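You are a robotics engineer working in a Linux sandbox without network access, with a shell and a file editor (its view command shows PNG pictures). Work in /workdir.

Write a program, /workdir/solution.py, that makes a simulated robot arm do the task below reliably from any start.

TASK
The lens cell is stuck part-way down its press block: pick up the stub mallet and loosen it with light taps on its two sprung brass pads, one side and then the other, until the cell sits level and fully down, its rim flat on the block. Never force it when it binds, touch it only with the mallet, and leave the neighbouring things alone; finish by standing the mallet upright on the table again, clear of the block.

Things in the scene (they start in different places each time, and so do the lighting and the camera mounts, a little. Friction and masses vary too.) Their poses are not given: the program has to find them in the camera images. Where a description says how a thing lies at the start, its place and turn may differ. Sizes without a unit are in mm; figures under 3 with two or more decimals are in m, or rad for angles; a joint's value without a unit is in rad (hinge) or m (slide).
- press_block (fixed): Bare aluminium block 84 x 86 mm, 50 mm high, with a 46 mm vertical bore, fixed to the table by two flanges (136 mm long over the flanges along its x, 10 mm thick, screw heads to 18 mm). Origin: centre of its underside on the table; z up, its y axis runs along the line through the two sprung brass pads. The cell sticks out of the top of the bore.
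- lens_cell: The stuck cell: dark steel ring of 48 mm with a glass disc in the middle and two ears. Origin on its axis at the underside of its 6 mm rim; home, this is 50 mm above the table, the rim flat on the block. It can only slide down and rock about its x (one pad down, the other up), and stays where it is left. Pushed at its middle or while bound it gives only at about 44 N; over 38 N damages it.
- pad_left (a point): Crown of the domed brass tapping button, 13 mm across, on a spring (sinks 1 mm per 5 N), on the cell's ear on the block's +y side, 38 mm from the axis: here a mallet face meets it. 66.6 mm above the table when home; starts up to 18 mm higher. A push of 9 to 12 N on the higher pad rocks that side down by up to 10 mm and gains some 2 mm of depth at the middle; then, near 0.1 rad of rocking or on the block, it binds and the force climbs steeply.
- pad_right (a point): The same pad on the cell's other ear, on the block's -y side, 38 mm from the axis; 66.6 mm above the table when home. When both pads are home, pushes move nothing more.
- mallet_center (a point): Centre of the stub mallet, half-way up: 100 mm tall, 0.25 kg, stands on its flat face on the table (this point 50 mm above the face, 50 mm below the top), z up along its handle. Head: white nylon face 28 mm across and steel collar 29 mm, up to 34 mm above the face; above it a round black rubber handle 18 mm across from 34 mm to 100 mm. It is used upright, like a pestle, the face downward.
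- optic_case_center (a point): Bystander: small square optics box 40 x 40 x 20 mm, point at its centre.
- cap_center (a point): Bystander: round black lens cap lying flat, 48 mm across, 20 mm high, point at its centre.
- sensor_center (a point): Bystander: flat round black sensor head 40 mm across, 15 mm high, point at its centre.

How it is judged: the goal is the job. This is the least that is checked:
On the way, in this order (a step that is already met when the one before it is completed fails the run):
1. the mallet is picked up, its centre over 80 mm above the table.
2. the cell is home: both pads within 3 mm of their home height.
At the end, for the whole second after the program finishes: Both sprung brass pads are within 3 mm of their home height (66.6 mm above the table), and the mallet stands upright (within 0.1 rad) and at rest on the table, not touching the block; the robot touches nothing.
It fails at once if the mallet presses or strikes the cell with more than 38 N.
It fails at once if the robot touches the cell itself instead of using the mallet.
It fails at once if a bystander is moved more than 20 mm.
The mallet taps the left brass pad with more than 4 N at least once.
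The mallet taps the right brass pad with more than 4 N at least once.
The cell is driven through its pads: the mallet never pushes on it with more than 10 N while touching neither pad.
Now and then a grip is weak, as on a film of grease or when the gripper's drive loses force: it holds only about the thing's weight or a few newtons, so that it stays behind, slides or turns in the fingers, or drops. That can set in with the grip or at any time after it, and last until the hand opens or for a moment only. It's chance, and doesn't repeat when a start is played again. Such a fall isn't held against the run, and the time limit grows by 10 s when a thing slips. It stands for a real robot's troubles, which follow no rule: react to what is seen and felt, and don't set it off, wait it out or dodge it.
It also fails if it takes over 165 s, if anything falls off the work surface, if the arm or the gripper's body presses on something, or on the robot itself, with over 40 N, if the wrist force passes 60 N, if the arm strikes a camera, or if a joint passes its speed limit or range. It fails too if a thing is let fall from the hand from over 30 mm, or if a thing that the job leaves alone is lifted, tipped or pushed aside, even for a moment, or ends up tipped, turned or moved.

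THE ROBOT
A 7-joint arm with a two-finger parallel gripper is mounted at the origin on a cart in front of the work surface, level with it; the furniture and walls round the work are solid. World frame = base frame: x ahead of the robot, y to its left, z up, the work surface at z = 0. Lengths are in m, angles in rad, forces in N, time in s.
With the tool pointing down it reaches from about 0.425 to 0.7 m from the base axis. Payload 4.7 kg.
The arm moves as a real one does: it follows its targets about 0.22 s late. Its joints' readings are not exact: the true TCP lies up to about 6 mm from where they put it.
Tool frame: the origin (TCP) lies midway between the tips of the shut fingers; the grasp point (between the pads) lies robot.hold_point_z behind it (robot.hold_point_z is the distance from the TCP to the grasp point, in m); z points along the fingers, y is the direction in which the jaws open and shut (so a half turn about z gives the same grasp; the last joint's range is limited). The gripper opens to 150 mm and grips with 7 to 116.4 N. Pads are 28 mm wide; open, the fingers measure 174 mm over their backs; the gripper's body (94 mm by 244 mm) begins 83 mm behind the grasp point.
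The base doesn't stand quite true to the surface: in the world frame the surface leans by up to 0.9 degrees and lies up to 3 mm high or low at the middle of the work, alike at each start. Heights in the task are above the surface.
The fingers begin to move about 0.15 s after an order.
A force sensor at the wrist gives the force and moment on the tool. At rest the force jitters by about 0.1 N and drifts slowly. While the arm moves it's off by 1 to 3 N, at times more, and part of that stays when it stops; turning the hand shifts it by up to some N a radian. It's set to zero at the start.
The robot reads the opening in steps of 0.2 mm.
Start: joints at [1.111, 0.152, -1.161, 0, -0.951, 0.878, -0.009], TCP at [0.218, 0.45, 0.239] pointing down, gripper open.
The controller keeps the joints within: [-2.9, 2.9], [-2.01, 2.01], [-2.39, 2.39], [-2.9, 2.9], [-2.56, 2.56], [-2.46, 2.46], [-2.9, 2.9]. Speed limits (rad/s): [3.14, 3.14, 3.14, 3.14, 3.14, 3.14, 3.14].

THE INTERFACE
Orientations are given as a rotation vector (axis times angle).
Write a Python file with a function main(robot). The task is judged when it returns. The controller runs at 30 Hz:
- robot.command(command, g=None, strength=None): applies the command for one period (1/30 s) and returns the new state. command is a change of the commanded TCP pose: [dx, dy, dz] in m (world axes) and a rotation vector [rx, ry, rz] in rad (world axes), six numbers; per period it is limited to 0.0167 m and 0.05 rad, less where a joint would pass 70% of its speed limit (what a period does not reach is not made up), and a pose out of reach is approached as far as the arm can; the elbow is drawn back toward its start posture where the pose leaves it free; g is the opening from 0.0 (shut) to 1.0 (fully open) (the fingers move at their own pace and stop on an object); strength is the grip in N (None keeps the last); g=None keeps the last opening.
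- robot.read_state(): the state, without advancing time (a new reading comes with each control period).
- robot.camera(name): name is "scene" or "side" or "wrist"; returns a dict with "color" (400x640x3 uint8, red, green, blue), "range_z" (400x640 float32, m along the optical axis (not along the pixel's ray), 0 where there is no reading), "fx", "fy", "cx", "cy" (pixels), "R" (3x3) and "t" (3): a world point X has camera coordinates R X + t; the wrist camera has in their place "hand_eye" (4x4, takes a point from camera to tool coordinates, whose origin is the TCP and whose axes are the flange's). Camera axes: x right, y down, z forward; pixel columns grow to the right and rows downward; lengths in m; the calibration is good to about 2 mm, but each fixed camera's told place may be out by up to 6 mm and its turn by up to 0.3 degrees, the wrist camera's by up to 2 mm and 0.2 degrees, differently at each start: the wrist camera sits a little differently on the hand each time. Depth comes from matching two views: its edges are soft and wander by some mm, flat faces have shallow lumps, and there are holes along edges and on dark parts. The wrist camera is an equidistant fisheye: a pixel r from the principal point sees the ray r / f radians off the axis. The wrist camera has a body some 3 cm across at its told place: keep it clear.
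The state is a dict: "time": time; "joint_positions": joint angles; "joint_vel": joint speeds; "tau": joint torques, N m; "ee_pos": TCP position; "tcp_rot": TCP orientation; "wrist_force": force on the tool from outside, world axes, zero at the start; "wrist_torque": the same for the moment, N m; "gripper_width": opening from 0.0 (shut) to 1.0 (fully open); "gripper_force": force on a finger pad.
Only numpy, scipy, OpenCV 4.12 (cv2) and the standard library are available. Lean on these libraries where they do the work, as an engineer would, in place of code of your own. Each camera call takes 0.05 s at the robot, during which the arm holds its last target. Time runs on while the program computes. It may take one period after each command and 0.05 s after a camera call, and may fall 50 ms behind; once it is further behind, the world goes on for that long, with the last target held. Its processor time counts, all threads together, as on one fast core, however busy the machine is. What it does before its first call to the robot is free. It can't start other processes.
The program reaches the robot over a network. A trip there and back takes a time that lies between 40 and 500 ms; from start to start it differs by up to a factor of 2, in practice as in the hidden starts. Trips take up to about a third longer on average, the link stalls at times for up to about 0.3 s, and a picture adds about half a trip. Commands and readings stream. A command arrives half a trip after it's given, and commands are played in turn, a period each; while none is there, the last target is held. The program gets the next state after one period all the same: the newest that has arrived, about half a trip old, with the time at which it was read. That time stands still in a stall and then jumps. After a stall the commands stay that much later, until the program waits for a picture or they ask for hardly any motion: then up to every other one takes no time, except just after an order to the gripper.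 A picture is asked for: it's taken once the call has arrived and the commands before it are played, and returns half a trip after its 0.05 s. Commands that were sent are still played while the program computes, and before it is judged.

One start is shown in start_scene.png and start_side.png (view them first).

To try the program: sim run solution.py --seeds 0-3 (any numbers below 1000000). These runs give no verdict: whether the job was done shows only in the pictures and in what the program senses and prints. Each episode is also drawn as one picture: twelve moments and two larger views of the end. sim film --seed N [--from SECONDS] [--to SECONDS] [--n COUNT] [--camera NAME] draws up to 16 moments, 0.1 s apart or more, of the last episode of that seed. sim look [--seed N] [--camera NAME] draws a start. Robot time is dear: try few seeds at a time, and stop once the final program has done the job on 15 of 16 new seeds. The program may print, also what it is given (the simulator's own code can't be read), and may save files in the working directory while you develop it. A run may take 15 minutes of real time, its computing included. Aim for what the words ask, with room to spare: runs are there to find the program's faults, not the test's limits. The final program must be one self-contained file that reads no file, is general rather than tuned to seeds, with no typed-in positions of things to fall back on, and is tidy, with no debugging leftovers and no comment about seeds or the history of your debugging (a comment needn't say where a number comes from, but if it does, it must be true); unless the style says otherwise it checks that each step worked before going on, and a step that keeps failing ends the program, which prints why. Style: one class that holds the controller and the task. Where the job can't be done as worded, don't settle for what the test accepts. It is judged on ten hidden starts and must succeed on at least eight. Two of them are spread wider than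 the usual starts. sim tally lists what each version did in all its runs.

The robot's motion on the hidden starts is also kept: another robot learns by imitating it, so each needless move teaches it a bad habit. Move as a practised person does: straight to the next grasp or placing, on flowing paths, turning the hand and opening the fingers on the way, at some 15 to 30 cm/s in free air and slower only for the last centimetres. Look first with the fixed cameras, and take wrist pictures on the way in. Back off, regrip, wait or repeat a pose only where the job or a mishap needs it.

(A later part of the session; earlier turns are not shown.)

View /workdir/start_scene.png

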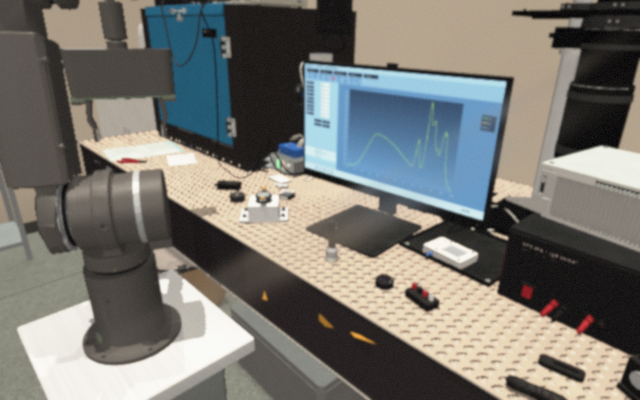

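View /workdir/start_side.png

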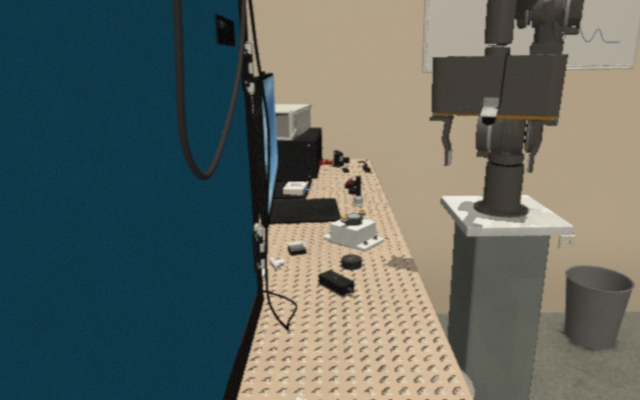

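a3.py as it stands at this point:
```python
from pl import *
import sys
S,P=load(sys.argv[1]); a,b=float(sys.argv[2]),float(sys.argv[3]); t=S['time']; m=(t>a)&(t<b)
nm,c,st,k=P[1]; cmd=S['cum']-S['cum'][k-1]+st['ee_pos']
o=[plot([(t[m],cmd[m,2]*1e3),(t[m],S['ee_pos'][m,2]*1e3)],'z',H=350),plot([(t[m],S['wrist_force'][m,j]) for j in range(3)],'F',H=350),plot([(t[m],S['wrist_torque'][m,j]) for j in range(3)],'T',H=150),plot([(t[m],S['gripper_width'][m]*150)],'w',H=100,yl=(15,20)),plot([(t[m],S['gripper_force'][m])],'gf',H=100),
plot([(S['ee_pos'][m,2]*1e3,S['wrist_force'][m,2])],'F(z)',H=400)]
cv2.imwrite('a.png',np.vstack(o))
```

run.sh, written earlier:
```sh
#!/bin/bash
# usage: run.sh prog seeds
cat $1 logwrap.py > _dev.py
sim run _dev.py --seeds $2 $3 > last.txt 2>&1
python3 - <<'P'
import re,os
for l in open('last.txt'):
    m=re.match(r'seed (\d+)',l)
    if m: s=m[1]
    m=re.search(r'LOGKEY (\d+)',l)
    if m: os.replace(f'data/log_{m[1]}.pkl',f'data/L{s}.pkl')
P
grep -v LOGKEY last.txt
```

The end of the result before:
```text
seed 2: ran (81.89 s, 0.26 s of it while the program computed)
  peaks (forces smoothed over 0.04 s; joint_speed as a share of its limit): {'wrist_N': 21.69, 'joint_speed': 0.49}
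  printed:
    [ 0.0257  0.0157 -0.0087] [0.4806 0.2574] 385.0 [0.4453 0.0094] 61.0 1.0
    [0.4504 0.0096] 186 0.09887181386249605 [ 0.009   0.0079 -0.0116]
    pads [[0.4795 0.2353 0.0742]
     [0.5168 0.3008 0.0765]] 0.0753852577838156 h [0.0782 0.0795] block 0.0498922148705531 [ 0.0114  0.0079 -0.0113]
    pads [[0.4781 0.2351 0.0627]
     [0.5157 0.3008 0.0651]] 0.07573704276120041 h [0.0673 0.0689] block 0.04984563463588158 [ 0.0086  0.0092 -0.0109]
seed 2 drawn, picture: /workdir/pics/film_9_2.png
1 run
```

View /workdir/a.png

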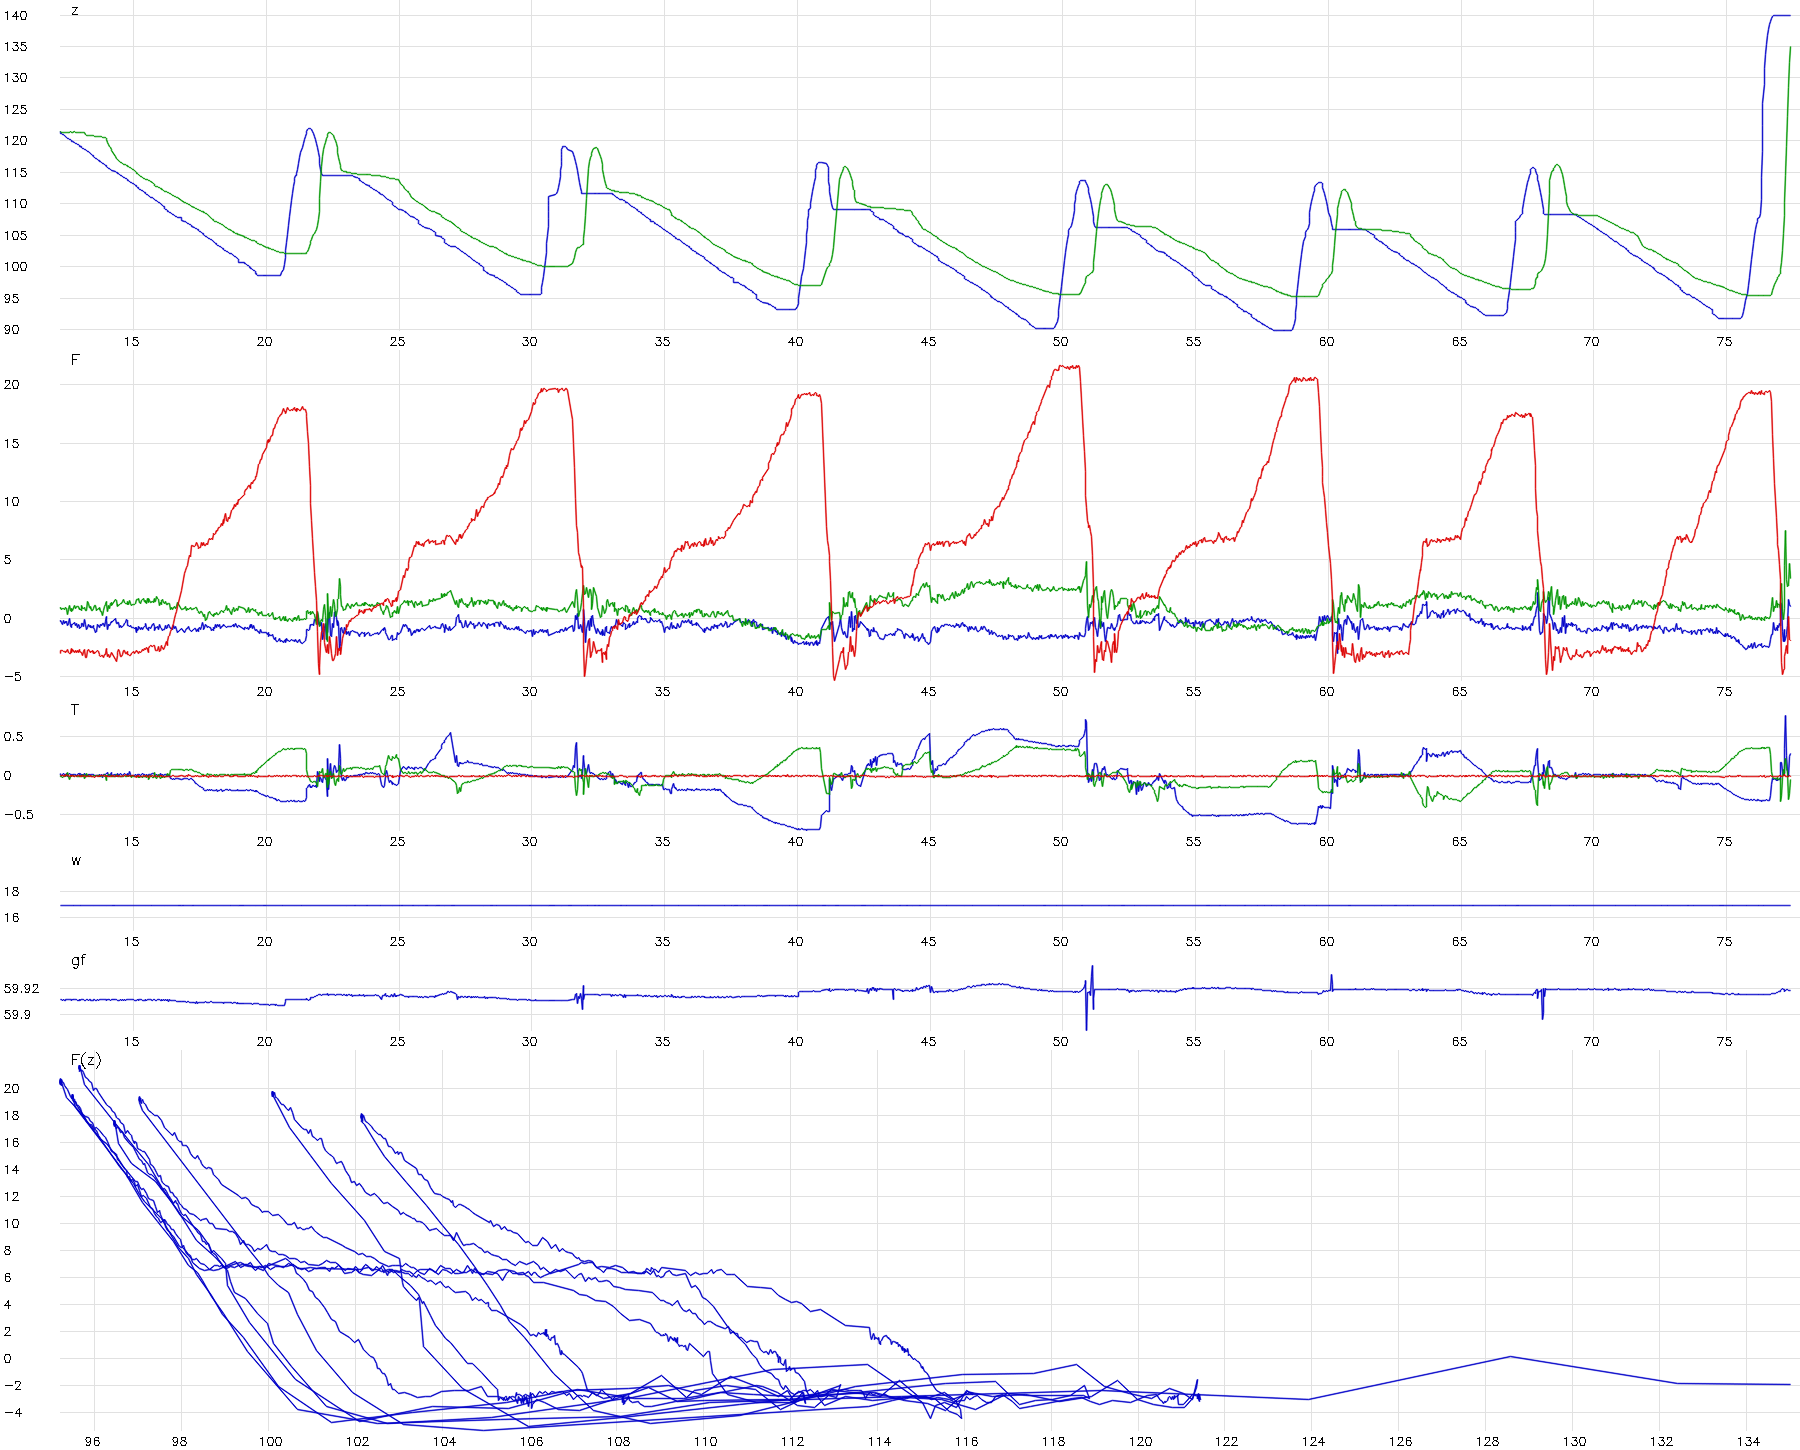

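```bash
cd /workdir; cat > solution.py <<'E'
"""Seat a stuck lens cell by tapping its two sprung pads in turn with the stub mallet."""
from collections import deque
from types import SimpleNamespace

import cv2
import numpy as np
from scipy import ndimage
from scipy.interpolate import BSpline
from scipy.spatial.transform import Rotation

UP = np.array([0.0, 0.0, 1.0])

# Robot (m, rad, s, N)
PERIOD = 1 / 30
JAW_SPAN = 0.150
WRIST_MARGIN = np.radians(19)       # the heading stays this far short of the arm's bearing
HAND_CENTRE = np.array([-0.025, 0.0])   # box round the gripper's body and camera, tool x and y
HAND_HALF = np.array([0.060, 0.122])
MIN_REACH, MAX_REACH = 0.425, 0.72
TRAVEL_SPEED = 0.27
ACCELERATION = 0.8
TURN_SPEED = 1.0
SETTLE_TIME = 0.4

# Things
BLOCK_HEIGHT = 0.050
PAD_HOME = 0.0666
PAD_SPACING = 0.076
PAD_RADIUS = 0.0065
PAD_OVER_GLASS = 0.010
PAD_STIFFNESS = 5000.0
ROCK_LIMIT = 0.1
SEESAW = 0.6                        # rise of one pad per unit that the other is pushed down
MALLET_HEIGHT = 0.100
HANDLE_WIDTH = 0.018

# Handling
GRASP_HEIGHT = 0.038                # fingertips above the mallet's face: just over the collar
GRIP = 20.0
VIEW_OPENING, GRASP_OPENING = 0.090, 0.050
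VIEW_DISTANCE = 0.17                # from here the wrist camera sees the cell past the bracket
TAP_FORCE = 16.0
GUARD_FORCE = 30.0
TAP_SPEED = 0.014
HOVER = 0.004
SEATED = 0.0008

# Top-view grid
CELL = 0.005
EDGES = np.arange(-0.8, 0.8 + CELL / 2, CELL)
GRID = np.stack(np.meshgrid(EDGES[:-1], EDGES[:-1], indexing="ij"), -1) + CELL / 2


class Slipped(Exception):
    pass


class CellSeater:
    """Controller and task."""

    def __init__(self, robot):
        self.robot = robot
        self.rng = np.random.default_rng(0)
        self.state = robot.read_state()
        self.adopt_reading()
        self.speed = 0.0
        self.wrist_rays = None
        self.bare = np.zeros(GRID.shape[:2], bool)
        self.held_width = None
        self.taps = []
        self.pads = None
        self.give = 1 / 2400

    # ---------------------------------------------------------------- geometry

    @staticmethod
    def apart(points, centre):
        """Horizontal distance."""
        return np.hypot(points[..., 0] - centre[0], points[..., 1] - centre[1])

    @staticmethod
    def above(points, plane):
        """Height over the plane z = a x + b y + c."""
        return points[..., 2] - points[..., :2] @ plane[:2] - plane[2]

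    @staticmethod
    def count(points):
        """Number of points over each grid cell."""
        return np.histogram2d(points[:, 0], points[:, 1], bins=(EDGES, EDGES))[0]

    def fit_plane(self, points, tolerance=0.0015):
        """The plane z = a x + b y + c that most of the points lie on."""
        points = points[self.rng.integers(len(points), size=1500)].astype(float)
        design = np.c_[points[:, :2], np.ones(len(points))]
        triples = self.rng.integers(len(points), size=(80, 3))
        planes = (np.linalg.pinv(design[triples]) @ points[triples, 2:])[..., 0]
        plane = planes[(abs(planes @ design.T - points[:, 2]) < tolerance).sum(1).argmax()]
        for _ in range(2):
            near = abs(self.above(points, plane)) < tolerance
            plane = np.linalg.lstsq(design[near], points[near, 2], rcond=None)[0]
        return plane

    def over(self, place, height):
        """The point at a height above the table."""
        return np.r_[place[:2], self.table @ np.r_[place[:2], 1] + height]

    def hand_down(self, places, heading=np.inf):
        """Downward orientation near a heading, camera toward the robot, clear of tall things."""
        limit = min(np.arctan2(p[1], p[0]) for p in places) - WRIST_MARGIN
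        offsets = np.vstack([self.tall[self.apart(self.tall, p) < 0.2] - p[:2] for p in places])

        def merit(yaw):
            local = offsets @ [[np.cos(yaw), np.sin(yaw)], [np.sin(yaw), -np.cos(yaw)]]
            room = (abs(local - HAND_CENTRE) - HAND_HALF).max(1).min(initial=0.03)
            return room - 0.01 * abs(yaw - min(heading, limit))

        return Rotation.from_euler("xz", [np.pi, max(limit - np.arange(0, 1.3, 0.04), key=merit)])

    def facing_block(self, place):
        """Orientation at a place that puts the block beside the bracket in the wrist picture."""
        dx, dy = self.block - place[:2]
        return self.hand_down([place], np.arctan2(dy, dx) - np.radians(98))

    # ------------------------------------------------------------------ motion

    @property
    def width(self):
        return self.state["gripper_width"] * JAW_SPAN

    def adopt_reading(self):
        """Take the pose read at rest as the commanded one."""
        self.pos = np.array(self.state["ee_pos"])
        self.rot = Rotation.from_rotvec(self.state["tcp_rot"])

    def step(self, pos=None, rot=None, opening=None):
        """Command a pose for one period and take in the new reading."""
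        pos = self.pos if pos is None else pos
        rot = self.rot if rot is None else rot
        change = np.r_[pos - self.pos, (rot * self.rot.inv()).as_rotvec()]
        last_time = self.state["time"]
        self.state = self.robot.command(change, None if opening is None else opening / JAW_SPAN, GRIP)
        self.pos, self.rot, self.speed = pos, rot, np.linalg.norm(change[:3]) / PERIOD
        if self.held_width is not None and self.state["time"] > last_time:
            self.feel()

    def hold(self, seconds, opening=None, until=lambda: False):
        """Stand still for a time; True as soon as the condition is met."""
        for _ in range(round(seconds / PERIOD)):
            self.step(opening=opening)
            if until():
                return True
        return False

    def glide(self, corners, rot=None, opening=None, speed=TRAVEL_SPEED, end_speed=0.0):
        """Sweep along a spline that rounds off the corners and ends at the last of them."""
        controls = np.array([self.pos, *corners])
        degree = min(2, len(corners))
        knots = np.r_[[0] * degree, np.linspace(0, 1, len(controls) - degree + 1), [1] * degree]
        path = BSpline(knots, controls, degree)(np.linspace(0, 1, 200))
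        pieces = np.linalg.norm(np.diff(path, axis=0), axis=1) + 1e-7
        arc = np.r_[0, np.cumsum(pieces)]
        start = self.rot
        turn = np.zeros(3) if rot is None else (rot * start.inv()).as_rotvec()
        speed = min(speed, TURN_SPEED * arc[-1] / (np.linalg.norm(turn) + 1e-9))

        # Squared speed along the path, limited by the bends and by the acceleration.
        bend = np.linalg.norm(np.gradient(np.gradient(path, arc, axis=0), arc, axis=0), axis=1)
        limit = np.minimum(speed ** 2, ACCELERATION / (bend + 1e-9))
        limit[0], limit[-1] = self.speed ** 2, end_speed ** 2
        speeds = np.sqrt((limit + 2 * ACCELERATION * abs(arc - arc[:, None])).min(1))
        times = np.r_[0, np.cumsum(2 * pieces / (speeds[1:] + speeds[:-1]))]
        ticks = np.linspace(0, times[-1], int(times[-1] / PERIOD) + 2)[1:]
        for *pos, share in np.transpose([np.interp(ticks, times, x) for x in (*path.T, arc / arc[-1])]):
            self.step(np.array(pos), Rotation.from_rotvec(share * turn) * start, opening)

    # -------------------------------------------------------------- perception

    def fixed_cloud(self, name):
        """World points within reach that a fixed camera sees."""
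        cam = self.robot.camera(name)
        v, u = np.nonzero((cam["range_z"] > 0) & (cam["range_z"] < 2))
        rays = np.c_[(u - cam["cx"]) / cam["fx"], (v - cam["cy"]) / cam["fy"], np.ones(len(u))]
        points = (rays * cam["range_z"][v, u, None] - cam["t"]) @ cam["R"]
        radius = self.apart(points, (0, 0))
        return points[(radius > 0.33) & (radius < 0.85) & (points[:, 0] > 0.25) & (points[:, 2] > -0.03)]

    def wrist_view(self):
        """Let the arm settle and take a wrist picture; update the table's plane and bare places."""
        self.hold(SETTLE_TIME)
        cam = self.robot.camera("wrist")
        self.state = self.robot.read_state()
        if self.wrist_rays is None:
            v, u = np.indices(cam["range_z"].shape)
            x, y = (u - cam["cx"]) / cam["fx"], (v - cam["cy"]) / cam["fy"]
            angle = np.hypot(x, y) + 1e-9
            stretch = np.tan(angle) / angle
            self.wrist_rays = np.dstack([x * stretch, y * stretch, np.ones_like(x)]).astype(np.float32)
        tool = Rotation.from_rotvec(self.state["tcp_rot"]).as_matrix()
        eye = self.state["ee_pos"] + tool @ cam["hand_eye"][:3, 3]
        rays = cv2.transform(self.wrist_rays, tool @ cam["hand_eye"][:3, :3])
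        depth = np.where(cam["range_z"] > 0, cam["range_z"], np.nan)
        points = eye.astype(np.float32) + rays * depth[..., None]
        self.table = self.fit_plane(points[(self.apart(points, eye) < 0.3) & (abs(points[..., 2]) < 0.025)])
        height = self.above(points, self.table)
        self.bare |= self.count(points[abs(height) < 0.002]) > 1
        return SimpleNamespace(color=cam["color"], eye=eye, rays=rays, points=points, height=height)

    def densest(self, points, size):
        """The points in the square of this size, seen from above, that holds most of them."""
        density = ndimage.uniform_filter(self.count(points), round(size / CELL))
        centre = GRID[np.unravel_index(density.argmax(), density.shape)]
        return points[self.apart(points, centre) < 0.8 * size]

    def survey(self):
        """Find the table, the tall things, the block and the mallet with the fixed cameras."""
        raised = np.empty((0, 3))
        for name in ("scene", "side", "scene"):
            points = self.fixed_cloud(name)
            self.table = self.fit_plane(points[abs(points[:, 2]) < 0.03], 0.003)
            points[:, 2] = self.above(points, self.table)
            raised = np.vstack([raised, points[(points[:, 2] > 0.035) & (points[:, 2] < 0.4)]])
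            tall = self.count(raised[(raised[:, 2] > 0.125) & (self.apart(raised, self.pos) > 0.16)]) > 2
            self.tall = GRID[tall]
            low = raised[(raised[:, 2] < 0.11) & (self.apart(raised, (0, 0)) < MAX_REACH)]
            beside_tall = ndimage.maximum_filter(tall, 9)
            low = low[~beside_tall[tuple(np.digitize(low[:, :2].T, EDGES) - 1)]]
            block = self.densest(low[low[:, 2] < 0.085], 0.085)
            if len(block) < 150:
                continue
            self.block = block[block[:, 2] >= np.median(block[:, 2]), :2].mean(0)
            handle = self.densest(low[(low[:, 2] > 0.045) & (self.apart(low, self.block) > 0.09)], 0.025)
            if len(handle) >= 25:
                self.mallet = np.median(handle[:, :2], axis=0)
                return
        raise RuntimeError("the fixed cameras do not show both the block and the mallet")

    def sight_mallet(self, view):
        """Refine the place of the standing mallet from the top of its handle; False if not there."""
        top = view.points[(self.apart(view.points, self.mallet) < 0.045)
                          & (abs(view.height - MALLET_HEIGHT) < 0.007)]
        top = self.densest(top, HANDLE_WIDTH)
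        if len(top) < 40:
            return False
        centre, radius = cv2.minEnclosingCircle(top[:, :2] * np.float32(1000))
        print("DBG mallet", self.mallet, centre, radius, top.mean(0), len(top), self.table)
        self.mallet = np.array(centre) / 1000
        return True

    def sight_cell(self, view):
        """Measure the places and crown heights of both pads; False unless both are seen."""
        def meet(rays, plane, height):
            scale = (height - self.above(view.eye, plane)) / (self.above(rays, plane) + plane[2])
            return view.eye + rays * scale[..., None]

        hue, saturation, value = cv2.split(cv2.cvtColor(cv2.blur(view.color, (3, 3)), cv2.COLOR_RGB2HSV))
        near = self.apart(meet(view.rays, self.table, PAD_HOME), self.block) < 0.085
        table_saturation = np.median(saturation[abs(view.height) < 0.002])
        brass = near & (hue > 5) & (hue < 35) & (value > 40) & (saturation > table_saturation + 35)
        brass = cv2.morphologyEx(brass.astype(np.uint8), cv2.MORPH_OPEN, np.ones((3, 3), np.uint8))
        _, labels, stats, _ = cv2.connectedComponentsWithStats(brass)
        blobs = [view.rays[labels == i].mean(0) for i in 1 + np.argsort(-stats[1:, cv2.CC_STAT_AREA])[:5]]
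        for rays in (np.array([a, b]) for i, a in enumerate(blobs) for b in blobs[:i]):
            pads = meet(rays, self.table, PAD_HOME)
            for _ in range(3):
                radius = self.apart(view.points, pads.mean(0))
                glass = view.points[(radius < 0.014) & (abs(view.height - PAD_HOME) < 0.016)]
                if len(glass) < 50:
                    break
                pads = meet(rays, self.fit_plane(glass), PAD_OVER_GLASS - PAD_RADIUS)
            else:
                top = view.height[(abs(radius - 0.035) < 0.005) & (abs(view.height - BLOCK_HEIGHT) < 0.004)]
                if len(top) > 50 and abs(np.linalg.norm(pads[0] - pads[1]) - PAD_SPACING) < 0.006:
                    self.pads = pads[np.argsort(self.apart(pads, view.eye))]
                    self.crowns = self.above(self.pads, self.table) + PAD_RADIUS + BLOCK_HEIGHT - np.median(top)
                    print("DBG cell", self.state["time"], self.block, pads[:, :2].mean(0), self.crowns, np.linalg.norm(pads[0] - pads[1]), np.median(top), stats[1:, 4], table_saturation, self.table)
                    self.block = pads[:, :2].mean(0)
                    return True
        return False

    def parking_place(self):
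        """A bare place for the mallet, near the block and with a view of it."""
        room = np.minimum(ndimage.distance_transform_edt(ndimage.binary_closing(self.bare)) * CELL, 0.045)
        wanted = self.block + self.hand_down([self.block]).apply([0, VIEW_DISTANCE, 0])[:2]
        merit = 4 * room - abs(self.apart(GRID, self.block) - VIEW_DISTANCE) - 0.3 * self.apart(GRID, wanted)
        merit[self.apart(GRID, (0, 0)) < MIN_REACH] = -np.inf
        print("DBG room", room[np.unravel_index(merit.argmax(), merit.shape)])
        return GRID[np.unravel_index(merit.argmax(), merit.shape)]

    # ------------------------------------------------------------------- touch

    def feel(self):
        """Check the grip, and book the newest reading to the tap it belongs to."""
        if abs(self.width - self.held_width) > 0.002 or self.state["gripper_force"] < 0.4 * GRIP:
            raise Slipped("the grip gave way")
        if not self.taps:
            return
        tcp, force = self.state["ee_pos"], self.state["wrist_force"][2]
        distance = self.apart(self.pads, tcp)
        if distance.min() > 0.01:
            self.unloaded.append(force)
            return
        tap = next((t for t in self.taps[:-3:-1] if t.side == distance.argmin()), None)
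        if tap is None:
            return
        load = force - np.median(self.unloaded)
        tap.level = self.above(tcp, self.table) + max(load, 0) / PAD_STIFFNESS
        if load > 5 and tap.first is None:
            tap.first = tap.level
        elif load < 3 and tap.peak < 8:
            tap.first = None
        if load > tap.peak:
            tap.peak, tap.last = load, tap.level

    @staticmethod
    def rocked(crowns, side, travel=None):
        """Crown heights after one pad has gone down: by default until it binds or is home."""
        if travel is None:
            to_bind = (ROCK_LIMIT * PAD_SPACING + crowns[side] - crowns[1 - side]) / (1 + SEESAW)
            travel = min(to_bind, crowns[side] - PAD_HOME)
        return crowns + max(travel, 0) * np.where(np.arange(2) == side, -1, SEESAW)

    def push(self, tap, previous):
        """Press a pad down to where it is expected to bind."""
        for _ in range(round(8 / PERIOD)):
            if previous is not None and tap.level is not None:
                self.learn(previous)
                previous = None
            crowns = self.crowns.copy() if previous is None else self.rocked(self.crowns, previous.side)
            if tap.first is not None and not tap.met and tap.peak > 8:
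                tap.met = True
                surprise = tap.first - self.face - crowns[tap.side]
                print("DBG surprise %.1f" % (surprise * 1e3))
                if len(self.taps) == 1 or abs(surprise) > 0.003:
                    self.face += surprise
                else:
                    self.crowns[tap.side] += surprise
                continue
            tap.bottom = self.above(self.pos, self.table)
            goal = self.rocked(crowns, tap.side)[tap.side] + self.face - TAP_FORCE * self.give
            if tap.bottom < goal + 1e-5 or tap.peak > TAP_FORCE:
                return
            guard = (tap.start if tap.level is None else min(tap.level, tap.start)) - GUARD_FORCE * self.give
            self.step(self.pos - UP * np.clip(tap.bottom - max(goal, guard), 0, TAP_SPEED * PERIOD))
        raise RuntimeError("a push on a pad does not come to an end")

    def learn(self, tap):
        """Update the crown heights and the give of arm and spring from a finished tap."""
        if tap.first is None:
            raise Slipped("a tap met no resistance")
        print("DBG tap t=%.1f side %d first %.1f last %.1f bottom %.1f peak %.1f face %.1f k %.2f" % (self.state["time"], tap.side, (tap.first - self.face) * 1e3, (tap.last - self.face) * 1e3, (tap.bottom - self.face) * 1e3, tap.peak, self.face * 1e3, 1e-3 / self.give), self.crowns * 1e3)
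        self.crowns = self.rocked(self.crowns, tap.side, tap.first - tap.last)
        self.face = min(self.face, tap.last - PAD_HOME)
        self.crowns[tap.side] = tap.last - self.face
        self.give = np.clip((self.give + (tap.last - tap.bottom) / tap.peak) / 2, 1 / 3500, 1 / 1500)

    # -------------------------------------------------------------------- task

    def mallet_viewpoint(self, rot):
        """Just above the mallet, where the wrist camera sees it between finger and bracket."""
        return self.over(self.mallet, MALLET_HEIGHT + 0.028) + rot.apply([0, -0.028, 0])

    def reach_mallet(self):
        """Swing round to the mallet and locate it closely."""
        rot = self.hand_down([self.mallet])
        goal = self.mallet_viewpoint(rot)
        via = (self.pos + goal) / 2
        via[:2] *= max(1, self.apart(goal, (0, 0)) / self.apart(via, (0, 0))) ** 2
        via[2] = max(self.pos[2], goal[2])
        self.glide([via, goal], rot, VIEW_OPENING)
        found = self.sight_mallet(self.wrist_view())
        self.adopt_reading()
        return found

    def grasp(self):
        """Come down round the handle and close on it."""
        goal = self.over(self.mallet, GRASP_HEIGHT)
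        self.glide([self.over(self.mallet, MALLET_HEIGHT + 0.015), self.over(self.mallet, 0.09), goal],
                   opening=GRASP_OPENING, speed=0.15)
        self.hold(0.15)
        self.hold(3.0, opening=0.0, until=lambda: self.width < HANDLE_WIDTH + 0.001)
        self.hold(0.1)
        if abs(self.width - HANDLE_WIDTH) > 0.003:
            raise Slipped("the fingers did not close on the handle")
        self.held_width = self.width
        self.face = self.above(self.state["ee_pos"], self.table)
        print("DBG grasp", self.state["time"], self.face, self.width, self.state["gripper_force"])
        self.bare |= self.apart(GRID, self.mallet) < 0.03

    def carry_to_block(self):
        """Lift the mallet, bring it toward the block and locate the pads from there."""
        away = self.mallet - self.block
        place = self.block + away * VIEW_DISTANCE / np.linalg.norm(away)
        place *= max(1, MIN_REACH / np.linalg.norm(place))
        height = self.face + PAD_HOME + 0.03
        self.glide([self.over(self.mallet, 0.08), self.over(self.mallet, height), self.over(place, height)],
                   self.facing_block(place))
        self.inspect_cell()

    def inspect_cell(self):
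        for _ in range(3):
            if self.sight_cell(self.wrist_view()):
                self.unloaded = deque([self.state["wrist_force"][2]] * 15, maxlen=45)
                return
            self.glide([self.pos + self.rot.apply([0.015, 0.015, -0.01])])
        raise RuntimeError("the wrist camera does not show both brass pads")

    def tap_home(self):
        """Tap the pads in turn, the higher one first, until neither stands above home."""
        rot = self.hand_down(self.pads)
        side = int(self.crowns[1] > self.crowns[0] + 0.0005)
        crowns, previous = self.crowns, None
        for _ in range(24):
            start = crowns[side] + self.face + HOVER
            clear = crowns.max() + self.face + HOVER + 0.008
            aim = self.pads[side] + 0.02 * (self.pads[side] - self.pads[1 - side])
            tap = SimpleNamespace(side=side, start=start, bottom=start, level=None, first=None, last=None,
                                  peak=0.0, met=False)
            self.taps.append(tap)
            self.glide([self.over(self.pos, max(clear, self.above(self.pos, self.table))), self.over(aim, clear), self.over(aim, start)], rot,
                       end_speed=TAP_SPEED)
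            self.push(tap, previous)
            self.hold(0.1)
            crowns, previous, side = self.rocked(self.crowns, side), tap, 1 - side
            if len(self.taps) > 1 and crowns.max() < PAD_HOME + SEATED:
                return
        raise RuntimeError("the cell does not go down under light taps")

    def leave_block(self):
        """Carry the mallet off the block to just above a bare place on the table."""
        self.mallet = self.parking_place()
        clear = self.crowns.max() + self.face + 0.02
        self.glide([self.over(self.pos, clear), self.over((self.block + self.mallet) / 2, clear), self.over(self.mallet, clear),
                    self.over(self.mallet, self.face + 0.008)], self.facing_block(self.mallet))
        if self.taps: print("DBG last", self.taps[-1])
        self.taps = []

    def stand_mallet(self):
        """Lower the mallet until the table is felt, let go and withdraw; True if it is seen standing."""
        self.held_width = None
        unloaded = self.state["wrist_force"][2]

        def landed():
            return self.state["wrist_force"][2] - unloaded > 3

        self.glide([self.over(self.mallet, self.face - 0.002)], speed=0.025)
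        while not self.hold(1.2, until=landed) and self.above(self.pos, self.table) > GRASP_HEIGHT - 0.008:
            self.glide([self.pos - 0.003 * UP], speed=0.025)
        self.hold(0.35, opening=GRASP_OPENING)
        self.glide([self.over(self.mallet, 0.09), self.over(self.mallet, MALLET_HEIGHT + 0.02), self.mallet_viewpoint(self.rot)],
                   opening=VIEW_OPENING)
        return self.sight_mallet(self.wrist_view())

    def run(self):
        self.survey()
        self.reach_mallet()
        self.grasp()
        self.carry_to_block()
        self.tap_home()
        self.leave_block()
        self.inspect_cell()
        print("standing", self.stand_mallet())


def main(robot):
    np.set_printoptions(precision=4, suppress=True, linewidth=200)
    c = CellSeater(robot)
    try:
        c.run()
    except Slipped as e:
        print("SLIP", e, c.state["time"], c.width, c.state["gripper_force"])
        c.held_width = None
        c.hold(2.0)
        for n in ("wrist", "scene", "side"):
            robot.camera(n)
E
./run.sh solution.py 3-5;python3 a3.py 4 5 200
```

View /workdir/a.png

```text
seed 3: stopped at 19.92 s: the program stopped with an error, or used up its computing time (19.92 s)
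  peaks (forces smoothed over 0.04 s; joint_speed as a share of its limit): {'wrist_N': 7.98, 'joint_speed': 0.31}
  printed:
    Traceback (most recent call last):
      File "/workdir/_dev.py", line 490, in main
        try: _main(L)
             ~~~~~^^^
      File "/workdir/_dev.py", line 468, in main
        c.run()
        ~~~~~^^
      File "/workdir/_dev.py", line 458, in run
        self.tap_home()
        ~~~~~~~~~~~~~^^
      File "/workdir/_dev.py", line 421, in tap_home
        self.push(tap, previous)
        ~~~~~~~~~^^^^^^^^^^^^^^^
      File "/workdir/_dev.py", line 344, in push
        raise RuntimeError("a push on a pad does not come to an end")
    RuntimeError: a push on a pad does not come to an end
    DBG mallet [ 0.5242 -0.1669] (520.26318359375, -171.96575927734375) 8.91859245300293 [ 0.5193 -0.1706  0.0891] 306 [ 0.0064  0.0059 -0.0123]
    DBG grasp 7.3833 0.0382486104123288 0.017552680714857296 19.972439110279083
    DBG cell 10.5333 [0.5006 0.2319] [0.5025 0.2385] [0.0771 0.0801] 0.07730071055914449 0.05039380114386906 [118 133] 57.0 [ 0.0066  0.0042 -0.0123]
seed 4: ran (41.3 s)
  peaks (forces smoothed over 0.04 s; joint_speed as a share of its limit): {'wrist_N': 52.09, 'joint_speed': 0.49}
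  printed:
    DBG mallet [0.4606 0.033 ] (456.86505126953125, 27.95298957824707) 8.97409439086914 [0.4548 0.028  0.0871] 276 [ 0.0043  0.0066 -0.0138]
    DBG grasp 5.8917 0.03798962888064797 0.017552680714857296 19.876005008444135
    DBG cell 8.1417 [0.5894 0.2278] [0.5949 0.234 ] [0.0766 0.0773] 0.07618723727521724 0.04992613249634896 [135 106] 51.0 [ 0.0136  0.0056 -0.0125]
    DBG tap t=11.9 side 1 first 69.6 last 69.5 bottom 65.4 peak 8.7 face 38.0 k 2.40 [76.5762 77.3212]
    DBG tap t=14.3 side 0 first 69.5 last 66.0 bottom 60.4 peak 11.2 face 38.0 k 2.27 [76.6722 69.4844]
    DBG tap t=16.7 side 1 first 71.5 last 65.4 bottom 59.0 peak 9.9 face 37.4 k 2.12 [66.6    71.6142]
    DBG surprise 1.3
    DBG tap t=18.8 side 0 first 71.6 last 64.8 bottom 57.7 peak 12.1 face 36.1 k 1.80 [71.599 66.6  ]
    DBG tap t=20.9 side 1 first 72.2 last 64.6 bottom 57.5 peak 11.3 face 34.4 k 1.75 [66.6    70.6588]
    DBG surprise 1.8
    DBG tap t=23.1 side 0 first 72.9 last 65.3 bottom 57.0 peak 14.7 face 32.3 k 1.67 [72.9481 66.6   ]
    DBG tap t=25.2 side 1 first 72.2 last 65.9 bottom 57.3 peak 13.6 face 31.0 k 1.72 [66.6    71.2136]
    DBG surprise 0.4
    DBG tap t=27.3 side 0 first 70.9 last 66.9 bottom 56.9 peak 18.2 face 30.3 k 1.65 [70.8572 66.6   ]
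    DBG tap t=29.2 side 1 first 68.9 last 66.5 bottom 57.4 peak 14.2 face 30.3 k 1.73 [66.9089 68.969 ]
    DBG tap t=31.2 side 0 first 68.5 last 66.9 bottom 56.8 peak 19.3 face 30.2 k 1.64 [68.3438 66.6   ]
    DBG tap t=33.1 side 1 first 67.6 last 66.5 bottom 57.6 peak 13.9 face 30.2 k 1.77 [66.8502 67.5985]
    DBG room 0.045
    DBG last namespace(side=0, start=np.float64(0.10160063535885422), bottom=np.float64(0.08697079420708312), level=np.float64(0.1060257176834138), first=np.float64(0.0979863766632111), last=np.float64(0.09711337511409573), peak=np.float64(21.327948781283684), met=False)
    DBG cell 36.4 [0.5949 0.234 ] [0.5936 0.2331] [0.0674 0.0668] 0.07756207724941298 0.04997405289077071 [168 233] 43.0 [ 0.0074  0.0044 -0.0128]
    DBG mallet [0.4375 0.1725] (438.5675964355469, 171.97251892089844) 8.899161338806152 [0.4384 0.1738 0.0915] 266 [ 0.0077  0.0051 -0.0116]
    standing True
seed 5: ran (22.82 s)
  peaks (forces smoothed over 0.04 s; joint_speed as a share of its limit): {'wrist_N': 8.75, 'joint_speed': 0.3}
  printed:
    DBG mallet [ 0.4842 -0.2003] (479.68182373046875, -198.97021484375) 8.51087760925293 [ 0.4786 -0.1972  0.0866] 223 [ 0.0087  0.0082 -0.0151]
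    DBG grasp 7.3083 0.03828034980544655 0.017552680714857296 20.007976591587067
    DBG cell 10.4167 [0.5174 0.229 ] [0.5278 0.2367] [0.0799 0.0779] 0.07769864578617712 0.05020519189893283 [161 118] 47.0 [ 0.0099  0.0064 -0.0152]
    DBG surprise 4.9
    DBG tap t=14.0 side 0 first 79.9 last 79.5 bottom 66.5 peak 9.8 face 43.2 k 2.40 [79.9387 77.9395]
    SLIP a tap met no resistance 16.5417 0.017552680714857296 19.97066617012024
seed 3 drawn, picture: /workdir/pics/film_12_3.png
seed 4 drawn, picture: /workdir/pics/film_12_4.png
seed 5 drawn, picture: /workdir/pics/film_12_5.png
3 run
```

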